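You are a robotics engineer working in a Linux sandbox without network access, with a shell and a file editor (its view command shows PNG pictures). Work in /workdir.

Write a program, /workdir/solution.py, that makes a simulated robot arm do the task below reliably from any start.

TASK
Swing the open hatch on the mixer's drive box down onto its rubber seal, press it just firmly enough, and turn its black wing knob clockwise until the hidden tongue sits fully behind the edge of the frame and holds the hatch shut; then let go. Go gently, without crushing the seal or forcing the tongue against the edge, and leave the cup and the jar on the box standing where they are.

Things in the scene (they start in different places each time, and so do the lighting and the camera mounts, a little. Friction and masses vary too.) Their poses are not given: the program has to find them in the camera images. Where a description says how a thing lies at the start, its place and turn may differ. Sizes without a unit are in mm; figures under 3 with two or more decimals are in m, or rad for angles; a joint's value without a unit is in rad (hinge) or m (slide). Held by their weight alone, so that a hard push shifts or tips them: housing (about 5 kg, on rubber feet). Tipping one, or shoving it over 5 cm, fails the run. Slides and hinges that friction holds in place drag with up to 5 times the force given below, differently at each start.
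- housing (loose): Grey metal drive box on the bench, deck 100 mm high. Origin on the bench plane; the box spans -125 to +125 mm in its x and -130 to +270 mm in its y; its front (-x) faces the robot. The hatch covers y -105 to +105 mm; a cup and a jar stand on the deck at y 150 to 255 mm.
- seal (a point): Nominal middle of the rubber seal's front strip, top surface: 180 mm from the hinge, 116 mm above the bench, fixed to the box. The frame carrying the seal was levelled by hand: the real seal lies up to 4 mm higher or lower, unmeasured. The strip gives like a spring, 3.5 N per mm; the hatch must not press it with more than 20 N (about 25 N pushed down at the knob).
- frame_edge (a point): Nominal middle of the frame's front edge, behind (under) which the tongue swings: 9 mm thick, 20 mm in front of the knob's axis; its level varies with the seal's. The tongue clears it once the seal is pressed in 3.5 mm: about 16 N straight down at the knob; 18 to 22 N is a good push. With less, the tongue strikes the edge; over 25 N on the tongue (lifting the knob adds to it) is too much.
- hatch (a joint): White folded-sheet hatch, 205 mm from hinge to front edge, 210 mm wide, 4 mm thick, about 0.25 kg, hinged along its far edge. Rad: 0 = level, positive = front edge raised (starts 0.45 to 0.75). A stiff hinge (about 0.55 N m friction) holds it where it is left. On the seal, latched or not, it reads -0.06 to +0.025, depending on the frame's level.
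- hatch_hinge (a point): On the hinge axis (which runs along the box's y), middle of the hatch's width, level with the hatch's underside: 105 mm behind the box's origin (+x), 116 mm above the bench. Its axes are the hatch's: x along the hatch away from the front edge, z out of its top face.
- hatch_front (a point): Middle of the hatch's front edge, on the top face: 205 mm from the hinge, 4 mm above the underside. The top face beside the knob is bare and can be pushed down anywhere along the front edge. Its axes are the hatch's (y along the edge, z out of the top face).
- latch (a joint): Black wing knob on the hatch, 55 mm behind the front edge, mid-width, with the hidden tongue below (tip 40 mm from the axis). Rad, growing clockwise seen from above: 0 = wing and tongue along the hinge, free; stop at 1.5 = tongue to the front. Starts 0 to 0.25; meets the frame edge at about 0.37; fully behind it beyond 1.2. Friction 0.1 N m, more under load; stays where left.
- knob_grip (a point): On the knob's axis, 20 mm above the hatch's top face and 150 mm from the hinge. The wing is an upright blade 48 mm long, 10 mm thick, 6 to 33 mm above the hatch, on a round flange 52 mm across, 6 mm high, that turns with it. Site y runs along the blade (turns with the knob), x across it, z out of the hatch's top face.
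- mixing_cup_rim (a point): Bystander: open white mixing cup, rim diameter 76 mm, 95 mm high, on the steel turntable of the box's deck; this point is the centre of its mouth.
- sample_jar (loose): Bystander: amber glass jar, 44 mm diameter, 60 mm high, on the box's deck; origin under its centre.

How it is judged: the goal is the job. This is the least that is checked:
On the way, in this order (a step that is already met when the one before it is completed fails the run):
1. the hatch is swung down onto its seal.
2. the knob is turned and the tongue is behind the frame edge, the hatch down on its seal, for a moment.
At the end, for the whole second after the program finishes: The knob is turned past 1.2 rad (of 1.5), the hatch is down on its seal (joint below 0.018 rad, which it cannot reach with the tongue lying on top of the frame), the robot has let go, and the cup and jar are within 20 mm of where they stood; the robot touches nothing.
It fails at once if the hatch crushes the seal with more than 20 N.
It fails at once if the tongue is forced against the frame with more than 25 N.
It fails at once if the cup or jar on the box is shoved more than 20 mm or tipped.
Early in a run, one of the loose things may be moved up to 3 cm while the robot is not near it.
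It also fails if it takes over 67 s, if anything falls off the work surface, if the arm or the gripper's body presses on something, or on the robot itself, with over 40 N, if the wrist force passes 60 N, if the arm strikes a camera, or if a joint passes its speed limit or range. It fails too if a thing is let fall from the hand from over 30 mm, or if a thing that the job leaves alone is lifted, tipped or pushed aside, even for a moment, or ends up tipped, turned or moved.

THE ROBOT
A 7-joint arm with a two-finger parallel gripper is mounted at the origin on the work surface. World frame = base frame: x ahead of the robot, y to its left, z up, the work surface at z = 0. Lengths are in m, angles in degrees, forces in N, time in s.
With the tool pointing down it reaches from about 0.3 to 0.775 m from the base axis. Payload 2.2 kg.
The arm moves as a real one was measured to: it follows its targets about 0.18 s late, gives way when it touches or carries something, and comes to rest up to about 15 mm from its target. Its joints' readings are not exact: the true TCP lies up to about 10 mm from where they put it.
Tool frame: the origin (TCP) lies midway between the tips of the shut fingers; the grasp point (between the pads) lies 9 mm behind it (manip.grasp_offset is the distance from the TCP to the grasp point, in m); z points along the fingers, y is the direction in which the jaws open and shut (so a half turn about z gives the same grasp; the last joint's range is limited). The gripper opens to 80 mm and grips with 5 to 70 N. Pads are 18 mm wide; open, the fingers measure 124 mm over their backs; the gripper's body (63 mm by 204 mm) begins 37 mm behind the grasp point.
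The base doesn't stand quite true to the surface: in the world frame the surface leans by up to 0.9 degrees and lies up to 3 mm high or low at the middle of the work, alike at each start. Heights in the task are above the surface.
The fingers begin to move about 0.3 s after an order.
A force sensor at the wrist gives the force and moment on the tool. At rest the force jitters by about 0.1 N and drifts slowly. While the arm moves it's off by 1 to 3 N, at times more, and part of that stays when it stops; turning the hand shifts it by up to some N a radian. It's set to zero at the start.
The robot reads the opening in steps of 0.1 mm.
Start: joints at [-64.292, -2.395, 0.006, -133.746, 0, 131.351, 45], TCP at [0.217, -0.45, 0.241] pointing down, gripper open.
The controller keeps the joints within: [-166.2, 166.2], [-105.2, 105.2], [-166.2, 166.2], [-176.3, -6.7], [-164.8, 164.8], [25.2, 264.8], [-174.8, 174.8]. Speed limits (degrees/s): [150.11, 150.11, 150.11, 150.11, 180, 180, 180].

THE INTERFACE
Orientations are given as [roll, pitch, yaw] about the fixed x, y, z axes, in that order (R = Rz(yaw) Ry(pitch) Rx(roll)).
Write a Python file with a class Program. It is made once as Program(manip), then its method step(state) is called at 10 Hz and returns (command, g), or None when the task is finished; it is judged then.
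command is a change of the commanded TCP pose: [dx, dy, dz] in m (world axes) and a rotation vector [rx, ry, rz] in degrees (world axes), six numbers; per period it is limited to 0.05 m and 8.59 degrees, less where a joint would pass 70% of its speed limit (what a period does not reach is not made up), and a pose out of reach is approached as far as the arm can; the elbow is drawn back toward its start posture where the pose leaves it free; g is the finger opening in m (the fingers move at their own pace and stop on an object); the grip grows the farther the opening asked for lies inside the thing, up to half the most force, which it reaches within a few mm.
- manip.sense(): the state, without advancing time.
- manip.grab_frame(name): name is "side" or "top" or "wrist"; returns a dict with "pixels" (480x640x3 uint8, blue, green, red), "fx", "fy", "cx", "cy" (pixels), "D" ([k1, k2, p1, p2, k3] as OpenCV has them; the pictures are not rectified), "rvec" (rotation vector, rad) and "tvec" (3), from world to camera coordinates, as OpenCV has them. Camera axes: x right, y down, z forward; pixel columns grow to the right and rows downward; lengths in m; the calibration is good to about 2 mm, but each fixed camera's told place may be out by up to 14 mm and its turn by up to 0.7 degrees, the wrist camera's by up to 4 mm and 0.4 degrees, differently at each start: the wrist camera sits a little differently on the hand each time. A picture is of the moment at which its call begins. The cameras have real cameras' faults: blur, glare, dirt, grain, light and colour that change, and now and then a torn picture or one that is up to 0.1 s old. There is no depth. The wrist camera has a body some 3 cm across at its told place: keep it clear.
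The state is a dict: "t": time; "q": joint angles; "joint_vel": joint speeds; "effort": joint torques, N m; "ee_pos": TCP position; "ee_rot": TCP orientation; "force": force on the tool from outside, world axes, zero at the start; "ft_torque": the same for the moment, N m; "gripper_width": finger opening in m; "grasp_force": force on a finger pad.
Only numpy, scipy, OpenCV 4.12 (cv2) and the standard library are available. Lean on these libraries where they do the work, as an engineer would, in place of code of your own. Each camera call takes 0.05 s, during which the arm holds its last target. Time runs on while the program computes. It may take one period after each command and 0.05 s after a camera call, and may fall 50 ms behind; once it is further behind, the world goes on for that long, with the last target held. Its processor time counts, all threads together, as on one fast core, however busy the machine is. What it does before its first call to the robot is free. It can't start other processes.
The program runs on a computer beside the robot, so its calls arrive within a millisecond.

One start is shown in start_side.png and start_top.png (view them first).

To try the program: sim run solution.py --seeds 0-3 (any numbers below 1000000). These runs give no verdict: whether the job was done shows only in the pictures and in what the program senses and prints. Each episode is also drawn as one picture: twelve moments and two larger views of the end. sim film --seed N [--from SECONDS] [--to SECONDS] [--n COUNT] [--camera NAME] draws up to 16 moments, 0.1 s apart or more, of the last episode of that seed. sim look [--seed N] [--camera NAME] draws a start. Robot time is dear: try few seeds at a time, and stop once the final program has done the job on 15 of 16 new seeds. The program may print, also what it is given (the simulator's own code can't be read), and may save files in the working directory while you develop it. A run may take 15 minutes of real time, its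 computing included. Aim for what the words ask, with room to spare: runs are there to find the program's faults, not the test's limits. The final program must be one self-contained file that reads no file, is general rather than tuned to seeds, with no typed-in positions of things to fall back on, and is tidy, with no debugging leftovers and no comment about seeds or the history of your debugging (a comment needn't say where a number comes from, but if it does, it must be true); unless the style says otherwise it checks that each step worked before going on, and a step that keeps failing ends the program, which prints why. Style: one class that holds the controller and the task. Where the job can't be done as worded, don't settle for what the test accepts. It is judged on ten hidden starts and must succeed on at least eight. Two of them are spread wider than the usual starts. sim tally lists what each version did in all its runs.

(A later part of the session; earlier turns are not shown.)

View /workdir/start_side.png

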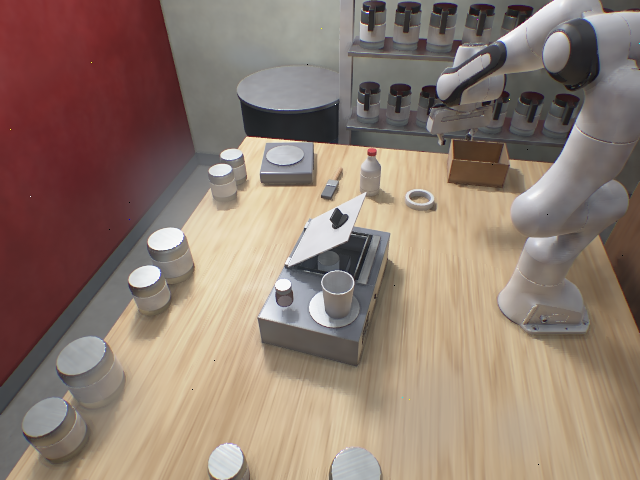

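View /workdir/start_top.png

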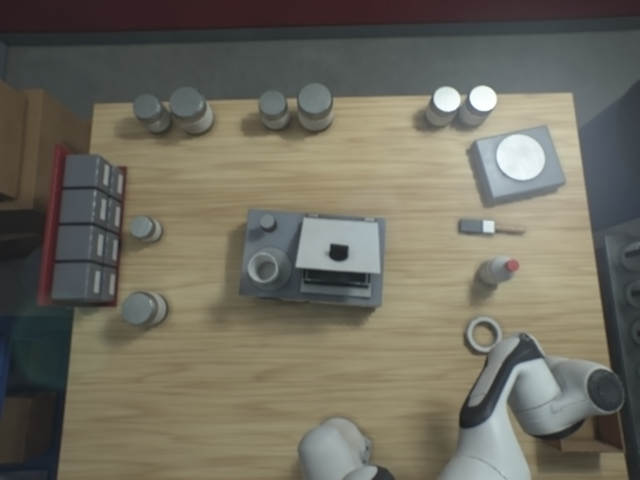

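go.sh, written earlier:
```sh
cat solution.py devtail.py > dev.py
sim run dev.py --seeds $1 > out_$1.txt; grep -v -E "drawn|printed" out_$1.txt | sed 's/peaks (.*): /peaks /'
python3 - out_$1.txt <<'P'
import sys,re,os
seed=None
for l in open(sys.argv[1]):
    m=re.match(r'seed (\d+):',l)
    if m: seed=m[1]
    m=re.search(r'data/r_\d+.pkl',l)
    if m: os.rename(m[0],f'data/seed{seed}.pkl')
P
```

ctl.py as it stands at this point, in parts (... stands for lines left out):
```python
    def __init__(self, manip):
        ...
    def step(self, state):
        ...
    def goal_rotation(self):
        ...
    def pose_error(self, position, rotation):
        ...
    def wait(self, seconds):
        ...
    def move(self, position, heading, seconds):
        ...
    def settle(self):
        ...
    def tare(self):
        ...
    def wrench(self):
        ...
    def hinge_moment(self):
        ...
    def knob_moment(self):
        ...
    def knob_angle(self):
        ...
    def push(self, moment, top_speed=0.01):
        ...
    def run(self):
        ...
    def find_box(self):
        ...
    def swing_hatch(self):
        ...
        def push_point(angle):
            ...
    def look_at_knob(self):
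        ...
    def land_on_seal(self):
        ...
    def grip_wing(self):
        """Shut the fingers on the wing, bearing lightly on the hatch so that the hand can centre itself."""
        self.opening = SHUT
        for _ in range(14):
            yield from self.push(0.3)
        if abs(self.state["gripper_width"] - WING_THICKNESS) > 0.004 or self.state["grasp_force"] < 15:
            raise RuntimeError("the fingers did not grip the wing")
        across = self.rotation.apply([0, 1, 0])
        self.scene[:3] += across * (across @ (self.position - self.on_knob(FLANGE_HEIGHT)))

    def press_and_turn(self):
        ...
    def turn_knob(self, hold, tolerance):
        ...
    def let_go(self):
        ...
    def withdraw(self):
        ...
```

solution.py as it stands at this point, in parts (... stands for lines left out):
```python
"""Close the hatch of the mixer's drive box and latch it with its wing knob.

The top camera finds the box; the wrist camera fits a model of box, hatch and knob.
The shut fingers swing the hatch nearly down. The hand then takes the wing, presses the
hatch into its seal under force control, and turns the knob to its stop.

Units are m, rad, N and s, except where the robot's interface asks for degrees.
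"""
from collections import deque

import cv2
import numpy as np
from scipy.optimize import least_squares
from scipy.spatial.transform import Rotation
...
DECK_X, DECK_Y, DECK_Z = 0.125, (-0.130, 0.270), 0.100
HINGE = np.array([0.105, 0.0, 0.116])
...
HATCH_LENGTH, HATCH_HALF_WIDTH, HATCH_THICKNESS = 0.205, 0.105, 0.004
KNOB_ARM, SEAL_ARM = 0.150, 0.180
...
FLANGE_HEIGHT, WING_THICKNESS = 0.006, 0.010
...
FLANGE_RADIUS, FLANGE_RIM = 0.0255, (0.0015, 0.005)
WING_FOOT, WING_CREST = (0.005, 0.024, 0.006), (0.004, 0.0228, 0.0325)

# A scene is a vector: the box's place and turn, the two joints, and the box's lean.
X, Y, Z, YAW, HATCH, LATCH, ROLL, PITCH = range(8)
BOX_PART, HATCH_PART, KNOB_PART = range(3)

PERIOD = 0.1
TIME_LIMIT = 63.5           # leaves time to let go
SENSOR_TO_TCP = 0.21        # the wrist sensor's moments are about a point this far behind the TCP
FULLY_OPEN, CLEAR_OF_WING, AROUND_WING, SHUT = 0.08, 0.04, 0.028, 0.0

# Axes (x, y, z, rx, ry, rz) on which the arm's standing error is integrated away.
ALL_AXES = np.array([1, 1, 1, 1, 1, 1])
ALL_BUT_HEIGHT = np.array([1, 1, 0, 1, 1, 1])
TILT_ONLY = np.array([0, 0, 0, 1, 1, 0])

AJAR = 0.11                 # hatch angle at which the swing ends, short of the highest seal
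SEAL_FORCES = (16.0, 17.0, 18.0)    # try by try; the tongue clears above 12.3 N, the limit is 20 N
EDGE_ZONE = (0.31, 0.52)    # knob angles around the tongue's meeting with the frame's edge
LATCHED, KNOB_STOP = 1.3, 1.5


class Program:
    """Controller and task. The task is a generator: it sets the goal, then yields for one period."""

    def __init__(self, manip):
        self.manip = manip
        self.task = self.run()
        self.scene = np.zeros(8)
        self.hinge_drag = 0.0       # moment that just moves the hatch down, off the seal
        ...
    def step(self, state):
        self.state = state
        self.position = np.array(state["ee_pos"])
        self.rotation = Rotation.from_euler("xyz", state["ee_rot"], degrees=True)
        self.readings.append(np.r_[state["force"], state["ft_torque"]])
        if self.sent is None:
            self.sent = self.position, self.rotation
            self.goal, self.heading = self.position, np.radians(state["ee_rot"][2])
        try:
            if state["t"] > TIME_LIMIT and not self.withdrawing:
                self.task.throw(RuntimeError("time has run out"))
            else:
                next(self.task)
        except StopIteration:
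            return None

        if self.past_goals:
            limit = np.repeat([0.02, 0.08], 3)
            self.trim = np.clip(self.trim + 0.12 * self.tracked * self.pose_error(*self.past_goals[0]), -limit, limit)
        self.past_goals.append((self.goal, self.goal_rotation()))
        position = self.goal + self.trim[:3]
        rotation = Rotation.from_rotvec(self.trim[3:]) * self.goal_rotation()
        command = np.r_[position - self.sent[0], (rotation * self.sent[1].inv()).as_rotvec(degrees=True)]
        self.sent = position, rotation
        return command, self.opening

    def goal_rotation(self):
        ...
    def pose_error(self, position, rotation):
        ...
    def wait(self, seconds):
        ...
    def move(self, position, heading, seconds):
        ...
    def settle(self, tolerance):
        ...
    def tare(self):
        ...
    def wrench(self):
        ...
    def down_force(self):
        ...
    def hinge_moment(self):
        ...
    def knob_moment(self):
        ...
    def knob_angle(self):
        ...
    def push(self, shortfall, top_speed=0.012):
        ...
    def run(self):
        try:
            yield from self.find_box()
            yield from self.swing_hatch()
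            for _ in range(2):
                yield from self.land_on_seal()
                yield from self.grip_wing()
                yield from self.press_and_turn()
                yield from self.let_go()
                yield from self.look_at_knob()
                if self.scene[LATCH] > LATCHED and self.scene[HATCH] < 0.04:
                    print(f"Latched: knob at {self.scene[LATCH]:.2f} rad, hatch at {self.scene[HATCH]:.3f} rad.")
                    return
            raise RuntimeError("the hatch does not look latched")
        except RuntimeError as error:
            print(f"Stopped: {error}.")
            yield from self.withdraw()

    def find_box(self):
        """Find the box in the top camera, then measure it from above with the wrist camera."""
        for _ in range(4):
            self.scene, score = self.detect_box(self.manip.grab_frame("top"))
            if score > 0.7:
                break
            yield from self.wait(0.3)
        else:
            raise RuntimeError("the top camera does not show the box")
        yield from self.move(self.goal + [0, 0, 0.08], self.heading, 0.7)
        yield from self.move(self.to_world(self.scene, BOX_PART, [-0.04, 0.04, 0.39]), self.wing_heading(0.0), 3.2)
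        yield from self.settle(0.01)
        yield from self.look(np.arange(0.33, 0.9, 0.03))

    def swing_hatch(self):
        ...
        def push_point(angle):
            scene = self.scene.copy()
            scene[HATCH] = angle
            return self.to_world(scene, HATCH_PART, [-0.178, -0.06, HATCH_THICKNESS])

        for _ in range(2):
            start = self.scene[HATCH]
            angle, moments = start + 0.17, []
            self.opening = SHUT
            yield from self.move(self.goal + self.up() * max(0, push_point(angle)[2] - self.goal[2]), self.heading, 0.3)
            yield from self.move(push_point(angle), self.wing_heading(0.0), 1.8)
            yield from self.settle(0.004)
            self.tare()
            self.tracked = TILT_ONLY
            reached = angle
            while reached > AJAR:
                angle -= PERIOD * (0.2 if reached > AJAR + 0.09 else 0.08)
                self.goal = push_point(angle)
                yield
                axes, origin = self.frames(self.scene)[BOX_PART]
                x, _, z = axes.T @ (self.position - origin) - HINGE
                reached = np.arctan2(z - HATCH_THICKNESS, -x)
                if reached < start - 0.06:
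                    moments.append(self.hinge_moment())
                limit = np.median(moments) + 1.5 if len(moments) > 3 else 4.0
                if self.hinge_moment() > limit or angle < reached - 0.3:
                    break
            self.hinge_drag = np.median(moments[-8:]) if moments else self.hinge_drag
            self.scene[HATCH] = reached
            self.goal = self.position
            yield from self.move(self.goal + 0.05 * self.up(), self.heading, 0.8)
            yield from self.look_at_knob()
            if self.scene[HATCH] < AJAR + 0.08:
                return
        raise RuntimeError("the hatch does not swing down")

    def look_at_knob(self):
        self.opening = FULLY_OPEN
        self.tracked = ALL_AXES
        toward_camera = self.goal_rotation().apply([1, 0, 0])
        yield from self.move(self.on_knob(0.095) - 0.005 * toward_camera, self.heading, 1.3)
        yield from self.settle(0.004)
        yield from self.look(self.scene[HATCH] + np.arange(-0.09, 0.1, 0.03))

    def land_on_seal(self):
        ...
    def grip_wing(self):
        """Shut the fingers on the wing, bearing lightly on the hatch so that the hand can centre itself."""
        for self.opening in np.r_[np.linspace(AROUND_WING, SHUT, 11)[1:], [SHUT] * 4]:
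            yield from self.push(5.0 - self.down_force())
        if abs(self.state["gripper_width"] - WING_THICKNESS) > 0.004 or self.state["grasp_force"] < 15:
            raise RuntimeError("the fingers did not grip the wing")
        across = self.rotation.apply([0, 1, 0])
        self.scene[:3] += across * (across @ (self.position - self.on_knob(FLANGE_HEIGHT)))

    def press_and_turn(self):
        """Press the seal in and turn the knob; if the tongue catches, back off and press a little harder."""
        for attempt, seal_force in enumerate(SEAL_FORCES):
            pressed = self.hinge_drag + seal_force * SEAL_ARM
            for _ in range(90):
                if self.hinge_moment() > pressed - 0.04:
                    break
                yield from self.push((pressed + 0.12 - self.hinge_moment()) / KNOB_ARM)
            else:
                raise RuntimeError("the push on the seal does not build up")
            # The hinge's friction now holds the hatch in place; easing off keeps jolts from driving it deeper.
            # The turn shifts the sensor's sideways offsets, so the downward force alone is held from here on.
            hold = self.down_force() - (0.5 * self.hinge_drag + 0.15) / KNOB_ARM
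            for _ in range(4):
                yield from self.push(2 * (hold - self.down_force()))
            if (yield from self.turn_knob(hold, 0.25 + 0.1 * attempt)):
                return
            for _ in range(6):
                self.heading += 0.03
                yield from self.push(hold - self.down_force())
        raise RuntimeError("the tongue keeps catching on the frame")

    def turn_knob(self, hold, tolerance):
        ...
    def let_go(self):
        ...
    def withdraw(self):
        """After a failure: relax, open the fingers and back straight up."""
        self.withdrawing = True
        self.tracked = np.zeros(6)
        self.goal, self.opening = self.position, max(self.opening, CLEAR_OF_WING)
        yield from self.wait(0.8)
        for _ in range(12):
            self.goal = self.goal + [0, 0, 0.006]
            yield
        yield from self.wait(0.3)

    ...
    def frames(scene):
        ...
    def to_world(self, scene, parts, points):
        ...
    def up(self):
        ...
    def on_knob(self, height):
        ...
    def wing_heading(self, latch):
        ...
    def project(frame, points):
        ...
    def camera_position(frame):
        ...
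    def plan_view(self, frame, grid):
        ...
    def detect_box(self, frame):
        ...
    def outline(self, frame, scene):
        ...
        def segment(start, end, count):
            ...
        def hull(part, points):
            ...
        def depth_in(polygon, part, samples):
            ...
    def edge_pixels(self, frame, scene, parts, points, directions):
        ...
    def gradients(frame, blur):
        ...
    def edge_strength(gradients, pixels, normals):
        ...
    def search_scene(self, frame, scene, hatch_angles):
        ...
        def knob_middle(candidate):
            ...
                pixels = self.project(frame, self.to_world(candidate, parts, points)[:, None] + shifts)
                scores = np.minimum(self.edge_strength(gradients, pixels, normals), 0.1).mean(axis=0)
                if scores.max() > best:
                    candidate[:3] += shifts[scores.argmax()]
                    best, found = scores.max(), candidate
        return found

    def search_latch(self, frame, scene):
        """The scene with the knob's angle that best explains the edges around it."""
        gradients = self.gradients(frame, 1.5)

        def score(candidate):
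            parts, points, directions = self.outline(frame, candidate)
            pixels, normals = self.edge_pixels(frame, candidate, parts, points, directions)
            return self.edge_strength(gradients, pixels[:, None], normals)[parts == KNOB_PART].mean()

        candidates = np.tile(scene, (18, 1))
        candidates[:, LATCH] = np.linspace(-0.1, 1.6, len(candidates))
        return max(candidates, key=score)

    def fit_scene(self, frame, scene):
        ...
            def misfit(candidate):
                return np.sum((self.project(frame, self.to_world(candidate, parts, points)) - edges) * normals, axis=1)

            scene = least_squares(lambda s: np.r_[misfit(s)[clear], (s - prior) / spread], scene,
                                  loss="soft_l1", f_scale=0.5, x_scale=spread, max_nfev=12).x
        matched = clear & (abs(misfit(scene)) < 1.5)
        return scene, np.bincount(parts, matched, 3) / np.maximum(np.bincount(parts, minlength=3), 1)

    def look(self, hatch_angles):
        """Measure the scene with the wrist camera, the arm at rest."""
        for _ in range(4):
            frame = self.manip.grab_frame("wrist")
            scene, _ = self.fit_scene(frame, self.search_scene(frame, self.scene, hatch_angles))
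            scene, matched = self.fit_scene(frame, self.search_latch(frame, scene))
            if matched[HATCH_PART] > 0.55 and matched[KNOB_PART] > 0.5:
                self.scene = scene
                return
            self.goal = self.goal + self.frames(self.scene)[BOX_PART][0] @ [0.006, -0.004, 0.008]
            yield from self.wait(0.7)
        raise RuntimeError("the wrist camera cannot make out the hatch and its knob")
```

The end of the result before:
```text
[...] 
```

```bash
cd /workdir; python3 - <<'E'
s=open('solution.py').read()
def rep(a,b,n=1):
    global s
    assert s.count(a)>=1,a
    s=s.replace(a,b) if n==0 else s.replace(a,b,n)
rep('''            for _ in range(6):
                self.heading += 0.03
''','''            for _ in range(12):
                if self.knob_angle() < self.scene[LATCH] - 0.1:
                    break
                self.heading += 0.03
''')
rep('''        command = np.r_[position - self.sent[0], (rotation * self.sent[1].inv()).as_rotvec(degrees=True)]
        self.sent = position, rotation
        return command, self.opening
''','''        shift, turn = position - self.sent[0], (rotation * self.sent[1].inv()).as_rotvec(degrees=True)
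        shift *= MAX_SHIFT / max(np.linalg.norm(shift), MAX_SHIFT)
        turn *= MAX_TURN / max(np.linalg.norm(turn), MAX_TURN)
        self.sent = self.sent[0] + shift, Rotation.from_rotvec(turn, degrees=True) * self.sent[1]
        return np.r_[shift, turn], self.opening
''')
rep("PERIOD = 0.1\n","PERIOD = 0.1\nMAX_SHIFT, MAX_TURN = 0.045, 8.5    # m and degrees in one period\n")
rep("self.wing_heading(0.0), 3.2)","self.wing_heading(0.0), 3.6)")
rep("LATCHED, KNOB_STOP = 1.3, 1.5\n","""LATCHED, KNOB_STOP = 1.3, 1.5
# Angles that the picture search tries.
OPEN_HATCH = np.arange(0.33, 0.9, 0.03)
FREE_KNOB, ANY_KNOB = np.linspace(0.0, 0.3, 4), np.linspace(0.0, 1.6, 17)
""")
rep("self.look(np.arange(0.33, 0.9, 0.03))","self.look(OPEN_HATCH, FREE_KNOB)")
rep('''                yield from self.look_at_knob()
                if self.scene[LATCH]''','''                yield from self.look_at_knob(ANY_KNOB)
                if self.scene[LATCH]''')
rep("self.look_at_knob()","self.look_at_knob(FREE_KNOB)")
rep('''    def look_at_knob(self):
''','''    def look_at_knob(self, latch_angles):
        """Hover over the knob, with the fingers out of the way, and measure the scene again."""
''')
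rep('''        toward_camera = self.goal_rotation().apply([1, 0, 0])
''','')
rep("self.on_knob(0.095) - 0.005 * toward_camera","self.on_knob(0.095) - self.goal_rotation().apply([0.005, 0, 0])")
rep("np.arange(-0.09, 0.1, 0.03))","np.arange(-0.09, 0.1, 0.03), latch_angles)")
rep("def look(self, hatch_angles):","def look(self, hatch_angles, latch_angles):")
rep("self.search_latch(frame, scene))","self.search_latch(frame, scene, latch_angles))")
rep("def search_latch(self, frame, scene):","def search_latch(self, frame, scene, latch_angles):")
rep('''(18, 1))
        candidates[:, LATCH] = np.linspace(-0.1, 1.6, len(candidates))''','''(len(latch_angles), 1))
        candidates[:, LATCH] = latch_angles''')
rep('''            self.goal = self.goal + self.frames(self.scene)[BOX_PART][0]''','''            # A slightly different viewpoint moves glare and dirt off the edges.
            self.goal = self.goal + self.frames(self.scene)[BOX_PART][0]''')
rep('''The shut fingers swing the hatch nearly down. The hand then takes the wing, presses the
hatch into its seal under force control, and turns the knob to its stop.''','''The shut fingers swing the hatch nearly down and feel its hinge's drag. The hand then lowers
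the hatch onto the seal by the knob's flange, grips the wing, presses until the moment about
the hinge exceeds the drag by what the seal needs, and turns the knob to its stop.''')
rep('''            yield from self.move(self.goal + self.up() * max(0, push_point(angle)[2] - self.goal[2]), self.heading, 0.3)
''','''            rise = push_point(angle)[2] - self.goal[2]
            if rise > 0:
                yield from self.move(self.goal + rise * self.up(), self.heading, 0.6)
''')
rep('''        for self.opening in np.r_[np.linspace(AROUND_WING, SHUT, 11)[1:], [SHUT] * 4]:
''','''        for _ in range(14):
            self.opening = max(self.opening - AROUND_WING / 10, SHUT)
''')
open('solution.py','w').write(s)
E
sed -n 1,345p solution.py; awk 'length>120' solution.py
```

```text
"""Close the hatch of the mixer's drive box and latch it with its wing knob.

The top camera finds the box; the wrist camera fits a model of box, hatch and knob.
The shut fingers swing the hatch nearly down and feel its hinge's drag. The hand then lowers
the hatch onto the seal by the knob's flange, grips the wing, presses until the moment about
the hinge exceeds the drag by what the seal needs, and turns the knob to its stop.

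Units are m, rad, N and s, except where the robot's interface asks for degrees.
"""
from collections import deque

import cv2
import numpy as np
from scipy.optimize import least_squares
from scipy.spatial.transform import Rotation

# The box, in its own frame.
DECK_X, DECK_Y, DECK_Z = 0.125, (-0.130, 0.270), 0.100
HINGE = np.array([0.105, 0.0, 0.116])
# The hatch, in the hinge's frame.
HATCH_LENGTH, HATCH_HALF_WIDTH, HATCH_THICKNESS = 0.205, 0.105, 0.004
KNOB_ARM, SEAL_ARM = 0.150, 0.180
# The knob, in a frame on its axis at the hatch's top face.
FLANGE_HEIGHT, WING_THICKNESS = 0.006, 0.010
# Its outline as the camera sees it: the flange's rim is rounded and the wing tapers.
FLANGE_RADIUS, FLANGE_RIM = 0.0255, (0.0015, 0.005)
WING_FOOT, WING_CREST = (0.005, 0.024, 0.006), (0.004, 0.0228, 0.0325)

# A scene is a vector: the box's place and turn, the two joints, and the box's lean.
X, Y, Z, YAW, HATCH, LATCH, ROLL, PITCH = range(8)
BOX_PART, HATCH_PART, KNOB_PART = range(3)

PERIOD = 0.1
MAX_SHIFT, MAX_TURN = 0.045, 8.5    # m and degrees in one period
TIME_LIMIT = 63.5           # leaves time to let go
SENSOR_TO_TCP = 0.21        # the wrist sensor's moments are about a point this far behind the TCP
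FULLY_OPEN, CLEAR_OF_WING, AROUND_WING, SHUT = 0.08, 0.04, 0.028, 0.0

# Axes (x, y, z, rx, ry, rz) on which the arm's standing error is integrated away.
ALL_AXES = np.array([1, 1, 1, 1, 1, 1])
ALL_BUT_HEIGHT = np.array([1, 1, 0, 1, 1, 1])
TILT_ONLY = np.array([0, 0, 0, 1, 1, 0])

AJAR = 0.11                 # hatch angle at which the swing ends, short of the highest seal
SEAL_FORCES = (16.0, 17.0, 18.0)    # try by try; the tongue clears above 12.3 N, the limit is 20 N
EDGE_ZONE = (0.31, 0.52)    # knob angles around the tongue's meeting with the frame's edge
LATCHED, KNOB_STOP = 1.3, 1.5
# Angles that the picture search tries.
OPEN_HATCH = np.arange(0.33, 0.9, 0.03)
FREE_KNOB, ANY_KNOB = np.linspace(0.0, 0.3, 4), np.linspace(0.0, 1.6, 17)


class Program:
    """Controller and task. The task is a generator: it sets the goal, then yields for one period."""

    def __init__(self, manip):
        self.manip = manip
        self.task = self.run()
        self.scene = np.zeros(8)
        self.hinge_drag = 0.0       # moment that just moves the hatch down, off the seal
        self.goal = self.heading = self.sent = None
        self.opening = FULLY_OPEN
        self.tracked = np.zeros(6)
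        self.trim = np.zeros(6)
        self.past_goals = deque(maxlen=3)       # as many periods as the arm lags
        self.readings = deque(maxlen=5)
        self.bias = np.zeros(6)
        self.withdrawing = False

    # ---------------------------------------------------------------- controller

    def step(self, state):
        self.state = state
        self.position = np.array(state["ee_pos"])
        self.rotation = Rotation.from_euler("xyz", state["ee_rot"], degrees=True)
        self.readings.append(np.r_[state["force"], state["ft_torque"]])
        if self.sent is None:
            self.sent = self.position, self.rotation
            self.goal, self.heading = self.position, np.radians(state["ee_rot"][2])
        try:
            if state["t"] > TIME_LIMIT and not self.withdrawing:
                self.task.throw(RuntimeError("time has run out"))
            else:
                next(self.task)
        except StopIteration:
            return None

        if self.past_goals:
            limit = np.repeat([0.02, 0.08], 3)
            self.trim = np.clip(self.trim + 0.12 * self.tracked * self.pose_error(*self.past_goals[0]), -limit, limit)
        self.past_goals.append((self.goal, self.goal_rotation()))
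        position = self.goal + self.trim[:3]
        rotation = Rotation.from_rotvec(self.trim[3:]) * self.goal_rotation()
        shift, turn = position - self.sent[0], (rotation * self.sent[1].inv()).as_rotvec(degrees=True)
        shift *= MAX_SHIFT / max(np.linalg.norm(shift), MAX_SHIFT)
        turn *= MAX_TURN / max(np.linalg.norm(turn), MAX_TURN)
        self.sent = self.sent[0] + shift, Rotation.from_rotvec(turn, degrees=True) * self.sent[1]
        return np.r_[shift, turn], self.opening

    def goal_rotation(self):
        """Fingers pointing squarely down at the box, turned to the heading."""
        return Rotation.from_euler("xy", self.scene[[ROLL, PITCH]]) * Rotation.from_euler("xz", [np.pi, self.heading])

    def pose_error(self, position, rotation):
        return np.r_[position - self.position, (rotation * self.rotation.inv()).as_rotvec()]

    def wait(self, seconds):
        for _ in range(round(seconds / PERIOD)):
            yield

    def move(self, position, heading, seconds):
        """Move smoothly along a straight line through free space."""
        start, start_heading = self.goal, self.heading
        for u in np.linspace(0, 1, round(seconds / PERIOD) + 1)[1:]:
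            u = u * u * (3 - 2 * u)
            self.goal = start + u * (position - start)
            self.heading = start_heading + u * (heading - start_heading)
            yield
            if np.linalg.norm(self.wrench()[0]) > 25:
                raise RuntimeError("the hand ran into something")

    def settle(self, tolerance):
        """Let the arm reach its goal and come to rest there."""
        self.tracked = ALL_AXES
        for _ in range(15):
            error = self.pose_error(self.goal, self.goal_rotation())
            if np.linalg.norm(error[:3]) < tolerance and np.linalg.norm(error[3:]) < 8 * tolerance:
                break
            yield
        self.tracked = np.zeros(6)
        yield from self.wait(0.5)
        if np.linalg.norm(self.goal - self.position) > tolerance + 0.012:
            raise RuntimeError("the arm cannot reach its goal")

    def tare(self):
        self.bias = np.median(self.readings, axis=0)

    def wrench(self):
        """Force on the tool and its moment about the TCP, in world axes."""
        force, moment = np.split(self.readings[-1] - self.bias, 2)
        return force, moment - np.cross(self.rotation.apply([0, 0, SENSOR_TO_TCP]), force)

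    def down_force(self):
        return self.wrench()[0] @ self.up()

    def hinge_moment(self):
        """Closing moment that the hand puts on the hatch, wherever and however it touches it."""
        axes, hinge = self.frames(self.scene)[HATCH_PART]
        force, moment = self.wrench()
        return (np.cross(self.position - hinge, force) + moment) @ axes[:, 1]

    def knob_moment(self):
        """Clockwise moment that the hand puts on the knob."""
        return self.wrench()[1] @ self.up()

    def knob_angle(self):
        """The knob's angle while the fingers hold its wing."""
        heading = self.heading - self.pose_error(self.goal, self.goal_rotation())[5]
        return self.wing_heading(0.0) - heading

    def push(self, shortfall, top_speed=0.012):
        """One period of force control: make up a shortfall of downward force and give way sideways."""
        up, force = self.up(), self.wrench()[0]
        speed = np.clip(0.0025 * shortfall, -top_speed, top_speed)
        sideways = force - (force @ up) * up
        sideways *= 1 - 1.5 / max(np.linalg.norm(sideways), 1.5)
        self.goal = self.goal + PERIOD * (0.001 * sideways - speed * up)
        yield

    # ---------------------------------------------------------------------- task

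    def run(self):
        try:
            yield from self.find_box()
            yield from self.swing_hatch()
            for _ in range(2):
                yield from self.land_on_seal()
                yield from self.grip_wing()
                yield from self.press_and_turn()
                yield from self.let_go()
                yield from self.look_at_knob(ANY_KNOB)
                if self.scene[LATCH] > LATCHED and self.scene[HATCH] < 0.04:
                    print(f"Latched: knob at {self.scene[LATCH]:.2f} rad, hatch at {self.scene[HATCH]:.3f} rad.")
                    return
            raise RuntimeError("the hatch does not look latched")
        except RuntimeError as error:
            print(f"Stopped: {error}.")
            yield from self.withdraw()

    def find_box(self):
        """Find the box in the top camera, then measure it from above with the wrist camera."""
        for _ in range(4):
            self.scene, score = self.detect_box(self.manip.grab_frame("top"))
            if score > 0.7:
                break
            yield from self.wait(0.3)
        else:
            raise RuntimeError("the top camera does not show the box")
        yield from self.move(self.goal + [0, 0, 0.08], self.heading, 0.7)
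        yield from self.move(self.to_world(self.scene, BOX_PART, [-0.04, 0.04, 0.39]), self.wing_heading(0.0), 3.6)
        yield from self.settle(0.01)
        yield from self.look(OPEN_HATCH, FREE_KNOB)

    def swing_hatch(self):
        """Push the hatch down with shut fingers, beside the knob, until it is just ajar."""
        def push_point(angle):
            scene = self.scene.copy()
            scene[HATCH] = angle
            return self.to_world(scene, HATCH_PART, [-0.178, -0.06, HATCH_THICKNESS])

        for _ in range(2):
            start = self.scene[HATCH]
            angle, moments = start + 0.17, []
            self.opening = SHUT
            rise = push_point(angle)[2] - self.goal[2]
            if rise > 0:
                yield from self.move(self.goal + rise * self.up(), self.heading, 0.6)
            yield from self.move(push_point(angle), self.wing_heading(0.0), 1.8)
            yield from self.settle(0.004)
            self.tare()
            self.tracked = TILT_ONLY
            reached = angle
            while reached > AJAR:
                angle -= PERIOD * (0.2 if reached > AJAR + 0.09 else 0.08)
                self.goal = push_point(angle)
                yield
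                axes, origin = self.frames(self.scene)[BOX_PART]
                x, _, z = axes.T @ (self.position - origin) - HINGE
                reached = np.arctan2(z - HATCH_THICKNESS, -x)
                if reached < start - 0.06:
                    moments.append(self.hinge_moment())
                limit = np.median(moments) + 1.5 if len(moments) > 3 else 4.0
                if self.hinge_moment() > limit or angle < reached - 0.3:
                    break
            self.hinge_drag = np.median(moments[-8:]) if moments else self.hinge_drag
            self.scene[HATCH] = reached
            self.goal = self.position
            yield from self.move(self.goal + 0.05 * self.up(), self.heading, 0.8)
            yield from self.look_at_knob(FREE_KNOB)
            if self.scene[HATCH] < AJAR + 0.08:
                return
        raise RuntimeError("the hatch does not swing down")

    def look_at_knob(self, latch_angles):
        """Hover over the knob, with the fingers out of the way, and measure the scene again."""
        self.opening = FULLY_OPEN
        self.tracked = ALL_AXES
        yield from self.move(self.on_knob(0.095) - self.goal_rotation().apply([0.005, 0, 0]), self.heading, 1.3)
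        yield from self.settle(0.004)
        yield from self.look(self.scene[HATCH] + np.arange(-0.09, 0.1, 0.03), latch_angles)

    def land_on_seal(self):
        """Straddle the wing and, with the fingertips on the flange, lower the hatch onto its seal."""
        self.opening = AROUND_WING
        self.tracked = ALL_AXES
        yield from self.move(self.on_knob(0.05), self.wing_heading(self.scene[LATCH]), 1.0)
        yield from self.settle(0.002)
        self.tare()
        self.tracked = ALL_BUT_HEIGHT
        flange, heights, moments = self.on_knob(FLANGE_HEIGHT) @ self.up(), [], []
        while self.hinge_moment() < self.hinge_drag + 0.8:
            heights.append(self.position @ self.up() - flange)
            moments.append(self.hinge_moment())
            if heights[-1] < -0.016 - KNOB_ARM * self.scene[HATCH] or len(heights) > 150:
                raise RuntimeError("the hatch does not meet its seal")
            if heights[-1] < 0.006:
                self.tracked = TILT_ONLY
            far_from_moving = heights[-1] > 0.014 or moments[-1] < self.hinge_drag - 1.0
            self.goal = self.goal - PERIOD * (0.025 if far_from_moving else 0.009) * self.up()
            yield
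        if self.position @ self.up() - flange > 0.010:
            raise RuntimeError("a finger came down on top of the wing")

        # The last stretch before the seal gives the hinge's drag afresh, with the sensor's present offset.
        above_seal = np.array(heights) - heights[-1]
        coasting = np.array(moments)[(above_seal > 0.002) & (above_seal < 0.006)]
        if len(coasting) and abs(np.median(coasting) - self.hinge_drag) < 0.4:
            self.hinge_drag = np.median(coasting)
        self.scene[HATCH] = 0.0

    def grip_wing(self):
        """Shut the fingers on the wing, bearing lightly on the hatch so that the hand can centre itself."""
        for _ in range(14):
            self.opening = max(self.opening - AROUND_WING / 10, SHUT)
            yield from self.push(5.0 - self.down_force())
        if abs(self.state["gripper_width"] - WING_THICKNESS) > 0.004 or self.state["grasp_force"] < 15:
            raise RuntimeError("the fingers did not grip the wing")
        across = self.rotation.apply([0, 1, 0])
        self.scene[:3] += across * (across @ (self.position - self.on_knob(FLANGE_HEIGHT)))

    def press_and_turn(self):
        """Press the seal in and turn the knob; if the tongue catches, back off and press a little harder."""
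        for attempt, seal_force in enumerate(SEAL_FORCES):
            pressed = self.hinge_drag + seal_force * SEAL_ARM
            for _ in range(90):
                if self.hinge_moment() > pressed - 0.04:
                    break
                yield from self.push((pressed + 0.12 - self.hinge_moment()) / KNOB_ARM)
            else:
                raise RuntimeError("the push on the seal does not build up")
            # The hinge's friction now holds the hatch in place; easing off keeps jolts from driving it deeper.
            # The turn shifts the sensor's sideways offsets, so the downward force alone is held from here on.
            hold = self.down_force() - (0.5 * self.hinge_drag + 0.15) / KNOB_ARM
            for _ in range(4):
                yield from self.push(2 * (hold - self.down_force()))
            if (yield from self.turn_knob(hold, 0.25 + 0.1 * attempt)):
                return
            for _ in range(12):
                if self.knob_angle() < self.scene[LATCH] - 0.1:
                    break
                self.heading += 0.03
                yield from self.push(hold - self.down_force())
        raise RuntimeError("the tongue keeps catching on the frame")

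    def turn_knob(self, hold, tolerance):
        """Turn until the knob resists by `tolerance` more than its friction. True if that is at its stop."""
        free_until = max(EDGE_ZONE[0], self.knob_angle() + 0.05)
        friction = 0.0
        while self.knob_angle() < KNOB_STOP + 0.08:
            angle, moment = self.knob_angle(), self.knob_moment()
            if angle < free_until:
                friction = min(max(friction, moment), 0.8)
            elif EDGE_ZONE[1] < angle < LATCHED:
                friction += 0.15 * (min(moment, 0.8) - friction)
            if moment > friction + tolerance:
                break
            if EDGE_ZONE[0] - 0.1 < angle < EDGE_ZONE[1] or angle > KNOB_STOP - 0.15:
                speed = 0.12
            else:
                speed = 0.2 if angle < EDGE_ZONE[1] else 0.4
            self.heading -= PERIOD * speed
            yield from self.push(hold - self.down_force())
        self.scene[LATCH] = self.knob_angle()
        return self.scene[LATCH] > LATCHED

    def let_go(self):
        """Take the twist and the push off the knob without lifting it, open the fingers and rise."""
        for _ in range(45):
            if self.down_force() < 2.0 and self.knob_moment() < 0.15:
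                break
            self.heading += 0.02 * np.clip(self.knob_moment(), 0.0, 0.5)
            yield from self.push(-1.5 - self.down_force(), top_speed=0.03)
        self.opening = CLEAR_OF_WING
        yield from self.wait(0.7)
        if self.state["gripper_width"] < AROUND_WING:
```

```bash
cd /workdir; python3 - <<'E'
s=open('solution.py').read()
def rep(a,b,n=1):
    global s
    assert s.count(a)>=1,a
    s=s.replace(a,b) if n==0 else s.replace(a,b,n)
rep('''# A scene is a vector: the box's place and turn, the two joints, and the box's lean.
X, Y, Z, YAW, HATCH, LATCH, ROLL, PITCH = range(8)''','''# A scene is a vector: the box's x, y and z, then its turn, the two joints, and the box's lean.
YAW, HATCH, LATCH, ROLL, PITCH = range(3, 8)''')
rep('''            for _ in range(2):
                yield from self.land_on_seal()
                yield from self.grip_wing()
                yield from self.press_and_turn()
''','''            for _ in range(3):
                if (yield from self.land_on_seal()) and (yield from self.grip_wing()):
                    yield from self.press_and_turn()
                else:
                    print("The fingers missed the wing.")
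''')
rep('raise RuntimeError("the hatch does not look latched")','raise RuntimeError("the hatch is still not latched after three tries")')
rep("[-0.178, -0.06, HATCH_THICKNESS]","[-0.170, -0.065, HATCH_THICKNESS]")
rep('''lower the hatch onto its seal."""''','''lower the hatch onto its seal.

        False if a finger came down on top of the wing.
        """''')
rep('''        flange, heights, moments = self.on_knob(FLANGE_HEIGHT) @ self.up(), [], []
        while self.hinge_moment() < self.hinge_drag + 0.8:
''','''        flange, heights, moments = self.on_knob(FLANGE_HEIGHT) @ self.up(), [], []
        level = -KNOB_ARM * self.scene[HATCH]
        while self.hinge_moment() < self.hinge_drag + 0.8 or self.down_force() < 3.0:
''')
rep("heights[-1] < -0.016 - KNOB_ARM * self.scene[HATCH] or","heights[-1] < level - 0.016 or")
rep('''        if self.position @ self.up() - flange > 0.010:
            raise RuntimeError("a finger came down on top of the wing")
''','''        self.scene[HATCH] = 0.0
        if heights[-1] > level + 0.014:
            return False
''')
rep('''            self.hinge_drag = np.median(coasting)
        self.scene[HATCH] = 0.0
''','''            self.hinge_drag = np.median(coasting)
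        return True
''')
rep('''        """Shut the fingers on the wing, bearing lightly on the hatch so that the hand can centre itself."""''','''        """Shut the fingers, bearing lightly so that the hand can centre itself. True if they hold the wing."""''')
rep('''            raise RuntimeError("the fingers did not grip the wing")
''','''            return False
''')
rep('''self.on_knob(FLANGE_HEIGHT)))
''','''self.on_knob(FLANGE_HEIGHT)))
        return True
''')
rep('''MAX_SHIFT, MAX_TURN = 0.045, 8.5    # m and degrees in one period
TIME_LIMIT = 63.5           # leaves time to let go
SENSOR_TO_TCP = 0.21        # the''','''MAX_SHIFT, MAX_TURN = 0.045, 8.5    # m and degrees in one period
TIME_LIMIT = 63.5                   # leaves time to let go
SENSOR_TO_TCP = 0.21                # the''')
rep("AJAR = 0.11                 #","AJAR = 0.11                         #")
rep("(0.31, 0.52)    #","(0.31, 0.52)            #")
open('solution.py','w').write(s)
E
awk 'length>120' solution.py; bash go.sh 100-107 | grep -v data/; python3 summ.py $(seq 100 107)
```

```text
seed 100: ran (42.3 s, 1.2 s of it while the program computed)
  peaks {'wrist_N': 24.79, 'joint_speed': 0.2}
    Latched: knob at 1.52 rad, hatch at -0.016 rad.
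seed 101: ran (41.82 s, 1.12 s of it while the program computed)
  peaks {'wrist_N': 23.28, 'joint_speed': 0.17}
    Latched: knob at 1.51 rad, hatch at -0.002 rad.
seed 102: ran (40.43 s, 1.23 s of it while the program computed)
  peaks {'wrist_N': 22.14, 'joint_speed': 0.2}
    Latched: knob at 1.52 rad, hatch at 0.002 rad.
seed 103: ran (44.23 s, 1.23 s of it while the program computed)
  peaks {'wrist_N': 26.9, 'joint_speed': 0.27}
    Latched: knob at 1.54 rad, hatch at -0.030 rad.
seed 104: ran (44.0 s, 1.3 s of it while the program computed)
  peaks {'wrist_N': 27.72, 'joint_speed': 0.14}
    Latched: knob at 1.52 rad, hatch at -0.032 rad.
seed 105: ran (43.54 s, 1.44 s of it while the program computed)
  peaks {'wrist_N': 26.57, 'joint_speed': 0.18}
    Latched: knob at 1.53 rad, hatch at -0.027 rad.
seed 106: ran (45.41 s, 1.41 s of it while the program computed)
  peaks {'wrist_N': 27.77, 'joint_speed': 0.19}
    Latched: knob at 1.53 rad, hatch at -0.029 rad.
seed 107: ran (41.58 s, 1.48 s of it while the program computed)
  peaks {'wrist_N': 24.66, 'joint_speed': 0.19}
    Latched: knob at 1.52 rad, hatch at -0.010 rad.
8 run
100 box [ 0.64 -0.03 -0.    0.64  0.14] top-wrist [-19.66  -8.38] 0.93 look2-1 [-1.37  1.24 -0.43] th,phi [0.11 0.15] minq [1.   0.92 0.94] 3
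   drag swing 0.67 land 0.75 | sealN grip 4.9 press 15.9 turn(edge) 16.4 | depth mm: grip 1.5 pressed 4.4 edge 4.3 max 4.4 released 3.2 | Fz max 24.3 Fside max 7.4 | gripshift 1.0 | km med 0.15 edge max 0.18 max 0.56 stop 1.50 | w max 9.8
101 box [ 0.62 -0.09 -0.31  0.58 -0.01] top-wrist [-16.94  10.24] 0.93 look2-1 [-0.14  1.21  0.12] th,phi [ 0.1 -0. ] minq [1.   0.91 0.85] 3
   drag swing 0.73 land 0.77 | sealN grip 7.5 press 15.9 turn(edge) 16.1 | depth mm: grip 2.6 pressed 4.6 edge 4.5 max 4.6 released 3.2 | Fz max 22.1 Fside max 7.7 | gripshift 1.0 | km med 0.13 edge max 0.16 max 0.58 stop 1.50 | w max 9.8
102 box [ 0.53  0.05 -0.19  0.68  0.12] top-wrist [-3.05 12.63] 0.92 look2-1 [-0.82  0.31  0.63] th,phi [0.07 0.15] minq [0.94 0.76 0.82] 3
   drag swing 0.68 land 0.75 | sealN grip 9.6 press 16.1 turn(edge) 15.6 | depth mm: grip 2.8 pressed 4.6 edge 4.5 max 4.6 released 3.4 | Fz max 21.8 Fside max 9.6 | gripshift 0.9 | km med 0.34 edge max 0.35 max 0.75 stop 1.52 | w max 9.8
103 box [ 0.53 -0.2   0.15  0.58  0.22] top-wrist [-13.47  32.74] 0.94 look2-1 [-0.8   1.33 -0.91] th,phi [0.1  0.21] minq [1.   0.88 0.9 ] 3
   drag swing 0.77 land 0.68 | sealN grip 8.2 press 15.9 turn(edge) 16.1 | depth mm: grip 2.2 pressed 4.4 edge 4.3 max 4.4 released 3.3 | Fz max 26.3 Fside max 9.6 | gripshift 4.2 | km med 0.32 edge max 0.34 max 0.77 stop 1.51 | w max 9.9
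104 box [ 0.53 -0.1  -0.62  0.68  0.2 ] top-wrist [-26.76  12.82] 0.91 look2-1 [-1.28  0.8   0.15] th,phi [0.09 0.21] minq [1.   0.72 0.97] 3
   drag swing 0.66 land 0.74 | sealN grip 5.8 press 16.1 turn(edge) 16.1 | depth mm: grip 1.7 pressed 4.3 edge 4.3 max 4.4 released 3.5 | Fz max 27.1 Fside max 8.1 | gripshift 0.5 | km med 0.42 edge max 0.43 max 0.86 stop 1.52 | w max 9.8
105 box [ 0.57  0.01 -0.04  0.5   0.08] top-wrist [-3.2  21.28] 0.92 look2-1 [-0.38  0.37  0.14] th,phi [0.1  0.05] minq [0.97 0.93 0.85] 3
   drag swing 0.78 land 0.80 | sealN grip 5.8 press 16.0 turn(edge) 16.3 | depth mm: grip 2.0 pressed 4.5 edge 4.4 max 4.5 released 3.4 | Fz max 26.3 Fside max 8.5 | gripshift 3.9 | km med 0.19 edge max 0.22 max 0.70 stop 1.51 | w max 9.9
106 box [ 0.65 -0.11 -0.19  0.74  0.02] top-wrist [-13.79   0.44] 0.93 look2-1 [-0.09  0.79  0.43] th,phi [0.1  0.05] minq [1.   0.9  0.88] 3
   drag swing 0.73 land 0.78 | sealN grip 5.7 press 15.8 turn(edge) 16.0 | depth mm: grip 1.8 pressed 4.5 edge 4.4 max 4.5 released 3.4 | Fz max 27.7 Fside max 9.3 | gripshift 1.2 | km med 0.50 edge max 0.52 max 0.97 stop 1.53 | w max 9.9
107 box [ 0.53 -0.01 -0.06  0.46  0.  ] top-wrist [-18.48  -7.92] 0.94 look2-1 [-0.32  0.72 -0.03] th,phi [0.09 0.03] minq [1.   0.89 0.83] 3
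   drag swing 0.78 land 0.75 | sealN grip 5.6 press 16.0 turn(edge) 16.7 | depth mm: grip 1.6 pressed 4.3 edge 4.2 max 4.3 released 3.3 | Fz max 24.1 Fside max 6.5 | gripshift 1.5 | km med 0.12 edge max 0.14 max 0.57 stop 1.51 | w max 9.8
```

```bash
cd /workdir; bash go.sh 108-111 | grep -v data/; python3 summ.py $(seq 108 111); sim run solution.py --seeds 112-115 | tee out_f.txt | sed 's/peaks (.*): /peaks /'; python3 - <<'E'
import cv2,re,numpy as np
fs=[]
for o in ('out_100-107.txt','out_108-111.txt','out_f.txt'):
    fs+=re.findall(r'picture: (\S+)',open('/workdir/'+o).read())
im=[cv2.resize(cv2.imread(f)[675:],(600,225)) for f in fs]
cv2.imwrite('/workdir/m.png',np.vstack([np.hstack(im[i:i+2]) for i in range(0,16,2)]))
E
sim tally
```

View /workdir/m.png

```text
seed 108: ran (39.83 s, 1.33 s of it while the program computed)
  peaks {'wrist_N': 22.52, 'joint_speed': 0.2}
    Latched: knob at 1.53 rad, hatch at 0.004 rad.
seed 109: ran (43.01 s, 1.41 s of it while the program computed)
  peaks {'wrist_N': 21.82, 'joint_speed': 0.22}
    Latched: knob at 1.52 rad, hatch at -0.008 rad.
seed 110: ran (43.24 s, 1.34 s of it while the program computed)
  peaks {'wrist_N': 26.27, 'joint_speed': 0.21}
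    Latched: knob at 1.52 rad, hatch at -0.019 rad.
seed 111: ran (41.86 s, 1.16 s of it while the program computed)
  peaks {'wrist_N': 26.57, 'joint_speed': 0.23}
    Latched: knob at 1.52 rad, hatch at -0.022 rad.
4 run
108 box [ 0.56 -0.08 -0.11  0.56  0.04] top-wrist [-7.39  5.48] 0.94 look2-1 [-0.13  0.81 -0.8 ] th,phi [0.09 0.03] minq [0.93 0.84 0.81] 3
   drag swing 0.41 land 0.41 | sealN grip 8.1 press 15.9 turn(edge) 16.6 | depth mm: grip 3.0 pressed 4.7 edge 4.7 max 4.8 released 3.3 | Fz max 21.1 Fside max 7.6 | gripshift 0.6 | km med 0.14 edge max 0.15 max 0.55 stop 1.51 | w max 9.8
109 box [ 0.53  0.15 -0.06  0.64  0.03] top-wrist [-28.43 -22.08] 0.94 look2-1 [-1.51  0.4   0.01] th,phi [0.1  0.05] minq [0.97 0.9  0.77] 3
   drag swing 0.77 land 0.80 | sealN grip 8.0 press 16.0 turn(edge) 16.0 | depth mm: grip 2.5 pressed 4.4 edge 4.3 max 4.4 released 3.3 | Fz max 21.9 Fside max 7.5 | gripshift 4.6 | km med 0.47 edge max 0.49 max 0.91 stop 1.52 | w max 9.8
110 box [ 0.64 -0.08 -0.04  0.46  0.15] top-wrist [-40.51  10.8 ] 0.88 look2-1 [0.03 1.94 0.02] th,phi [0.11 0.18] minq [1.   0.87 0.8 ] 3
   drag swing 0.79 land 0.77 | sealN grip 6.5 press 16.0 turn(edge) 16.7 | depth mm: grip 1.8 pressed 4.5 edge 4.4 max 4.5 released 3.1 | Fz max 25.8 Fside max 8.3 | gripshift 1.5 | km med 0.49 edge max 0.51 max 0.89 stop 1.53 | w max 9.9
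111 box [ 0.48 -0.21 -0.22  0.47  0.08] top-wrist [-11.4   -2.58] 0.91 look2-1 [-1.03  0.72 -0.86] th,phi [0.11 0.11] minq [0.97 0.77 0.79] 3
   drag swing 0.66 land 0.71 | sealN grip 5.8 press 16.2 turn(edge) 16.6 | depth mm: grip 1.9 pressed 4.3 edge 4.3 max 4.4 released 3.4 | Fz max 26.2 Fside max 7.9 | gripshift 1.4 | km med 0.36 edge max 0.38 max 0.76 stop 1.52 | w max 9.8
seed 112: ran (41.23 s, 1.32 s of it while the program computed)
  peaks {'wrist_N': 21.56, 'joint_speed': 0.18}
  printed:
    Latched: knob at 1.53 rad, hatch at 0.002 rad.
seed 113: ran (43.43 s, 1.62 s of it while the program computed)
  peaks {'wrist_N': 26.17, 'joint_speed': 0.23}
  printed:
    Latched: knob at 1.53 rad, hatch at -0.031 rad.
seed 114: ran (44.57 s, 1.17 s of it while the program computed)
  peaks {'wrist_N': 28.34, 'joint_speed': 0.29}
  printed:
    Latched: knob at 1.54 rad, hatch at -0.030 rad.
seed 115: ran (42.7 s, 1.4 s of it while the program computed)
  peaks {'wrist_N': 26.87, 'joint_speed': 0.21}
  printed:
    Latched: knob at 1.54 rad, hatch at -0.025 rad.
seed 112 drawn, picture: /workdir/pics/film_58_112.png
seed 113 drawn, picture: /workdir/pics/film_58_113.png
seed 114 drawn, picture: /workdir/pics/film_58_114.png
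seed 115 drawn, picture: /workdir/pics/film_58_115.png
4 run
version 1, probe.py: 2 runs, on seeds 4-5; peak wrist force 1 N, highest fall 0 mm, largest shift of a thing to be left alone 0 mm
version 2, still.py: 16 runs, on seeds 6-21; peak wrist force 0 N, highest fall 0 mm, largest shift of a thing to be left alone 0 mm
version 3, probe2.py: 6 runs, on seeds 6-11; peak wrist force 0 N, highest fall 0 mm, largest shift of a thing to be left alone 0 mm
version 4, e1.py: 3 runs, on seeds 6-8; peak wrist force 23 N, highest fall 0 mm, largest shift of a thing to be left alone 0 mm
version 5, dev.py: 3 runs, on seeds 6-8; peak wrist force 26 N, highest fall 0 mm, largest shift of a thing to be left alone 0 mm
version 6, dev.py: 8 runs, on seeds 0-5,9-10; peak wrist force 28 N, highest fall 0 mm, largest shift of a thing to be left alone 0 mm
version 7, dev.py: 2 runs, on seeds 4-5; peak wrist force 15 N, highest fall 0 mm, largest shift of a thing to be left alone 0 mm
version 8, dev.py: 2 runs, on seeds 2-3; peak wrist force 26 N, highest fall 0 mm, largest shift of a thing to be left alone 0 mm
version 9, dev.py: 12 runs, on seeds 100-111; peak wrist force 28 N, highest fall 0 mm, largest shift of a thing to be left alone 0 mm
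version 10, solution.py as it stands: 4 runs, on seeds 112-115; peak wrist force 28 N, highest fall 0 mm, largest shift of a thing to be left alone 0 mm
```

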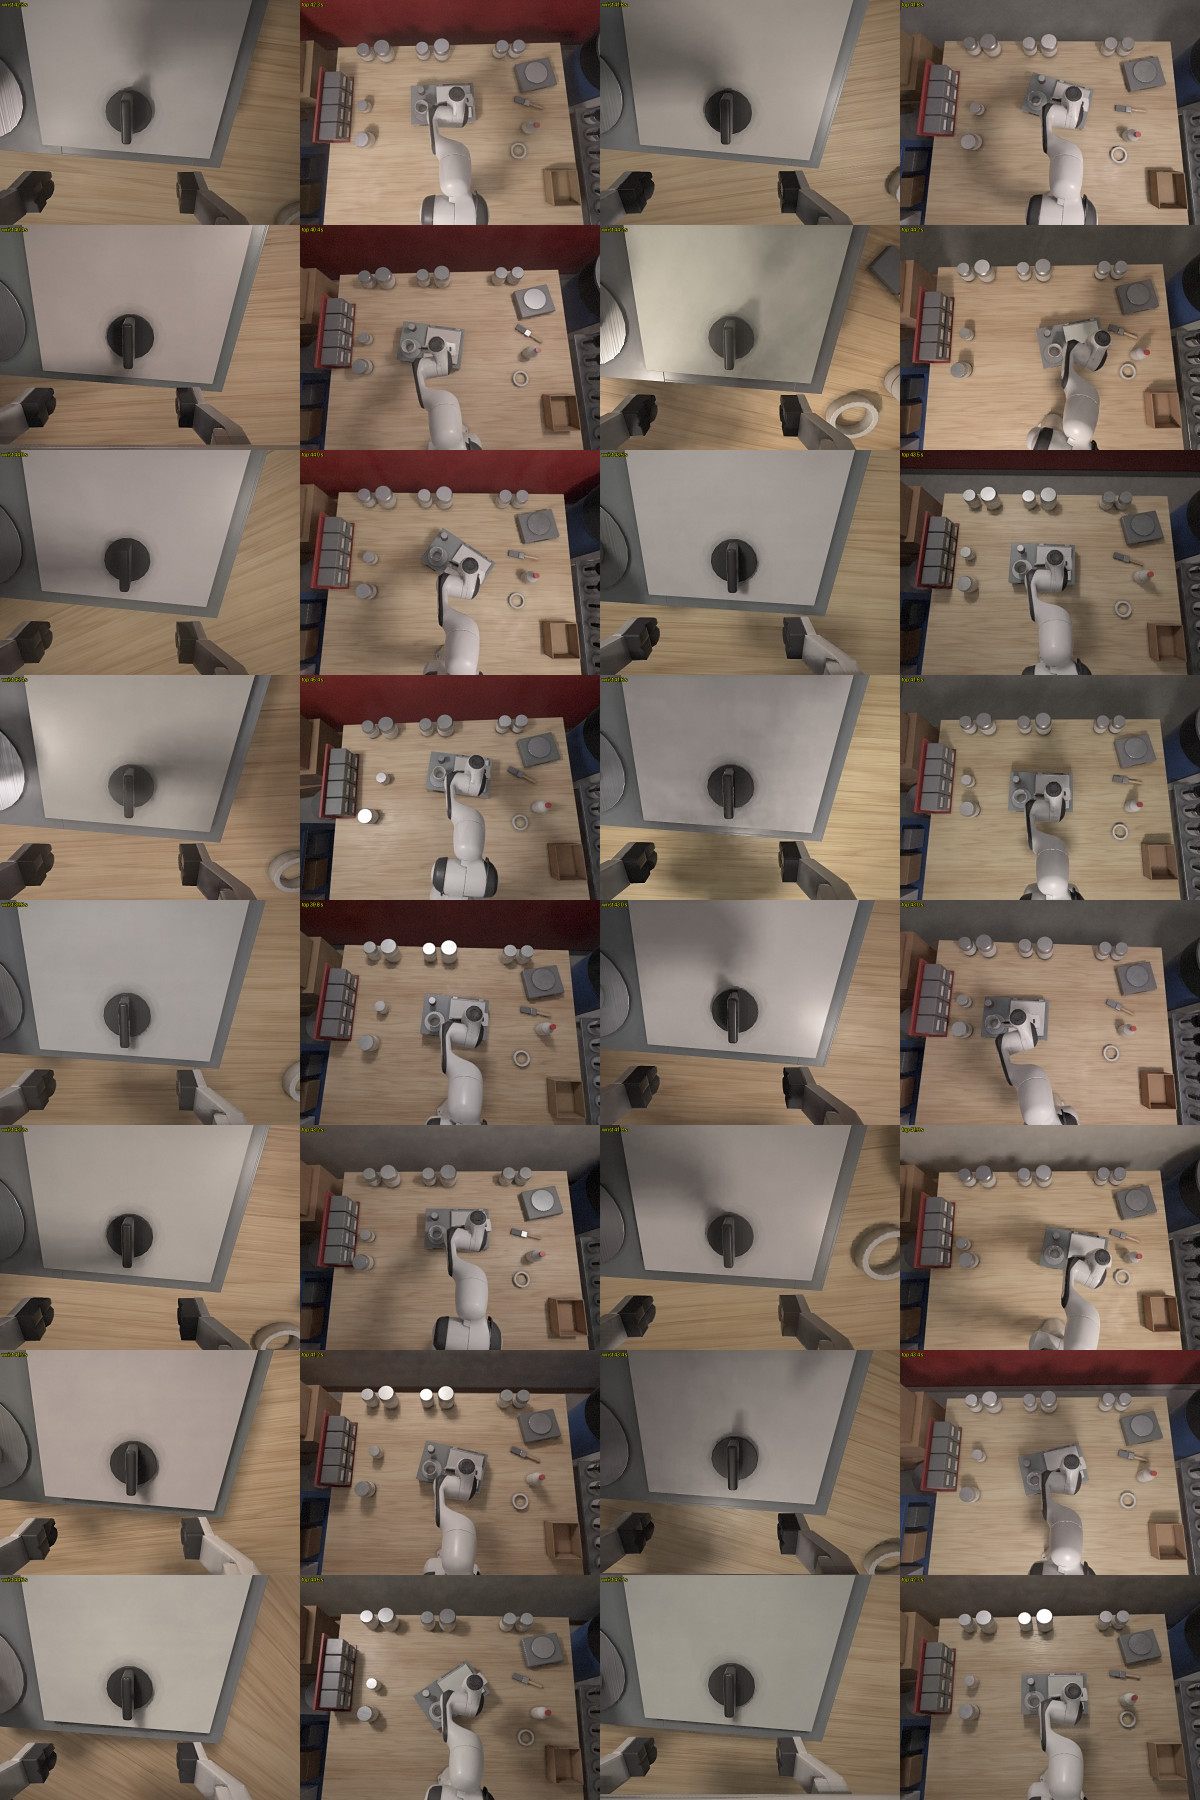

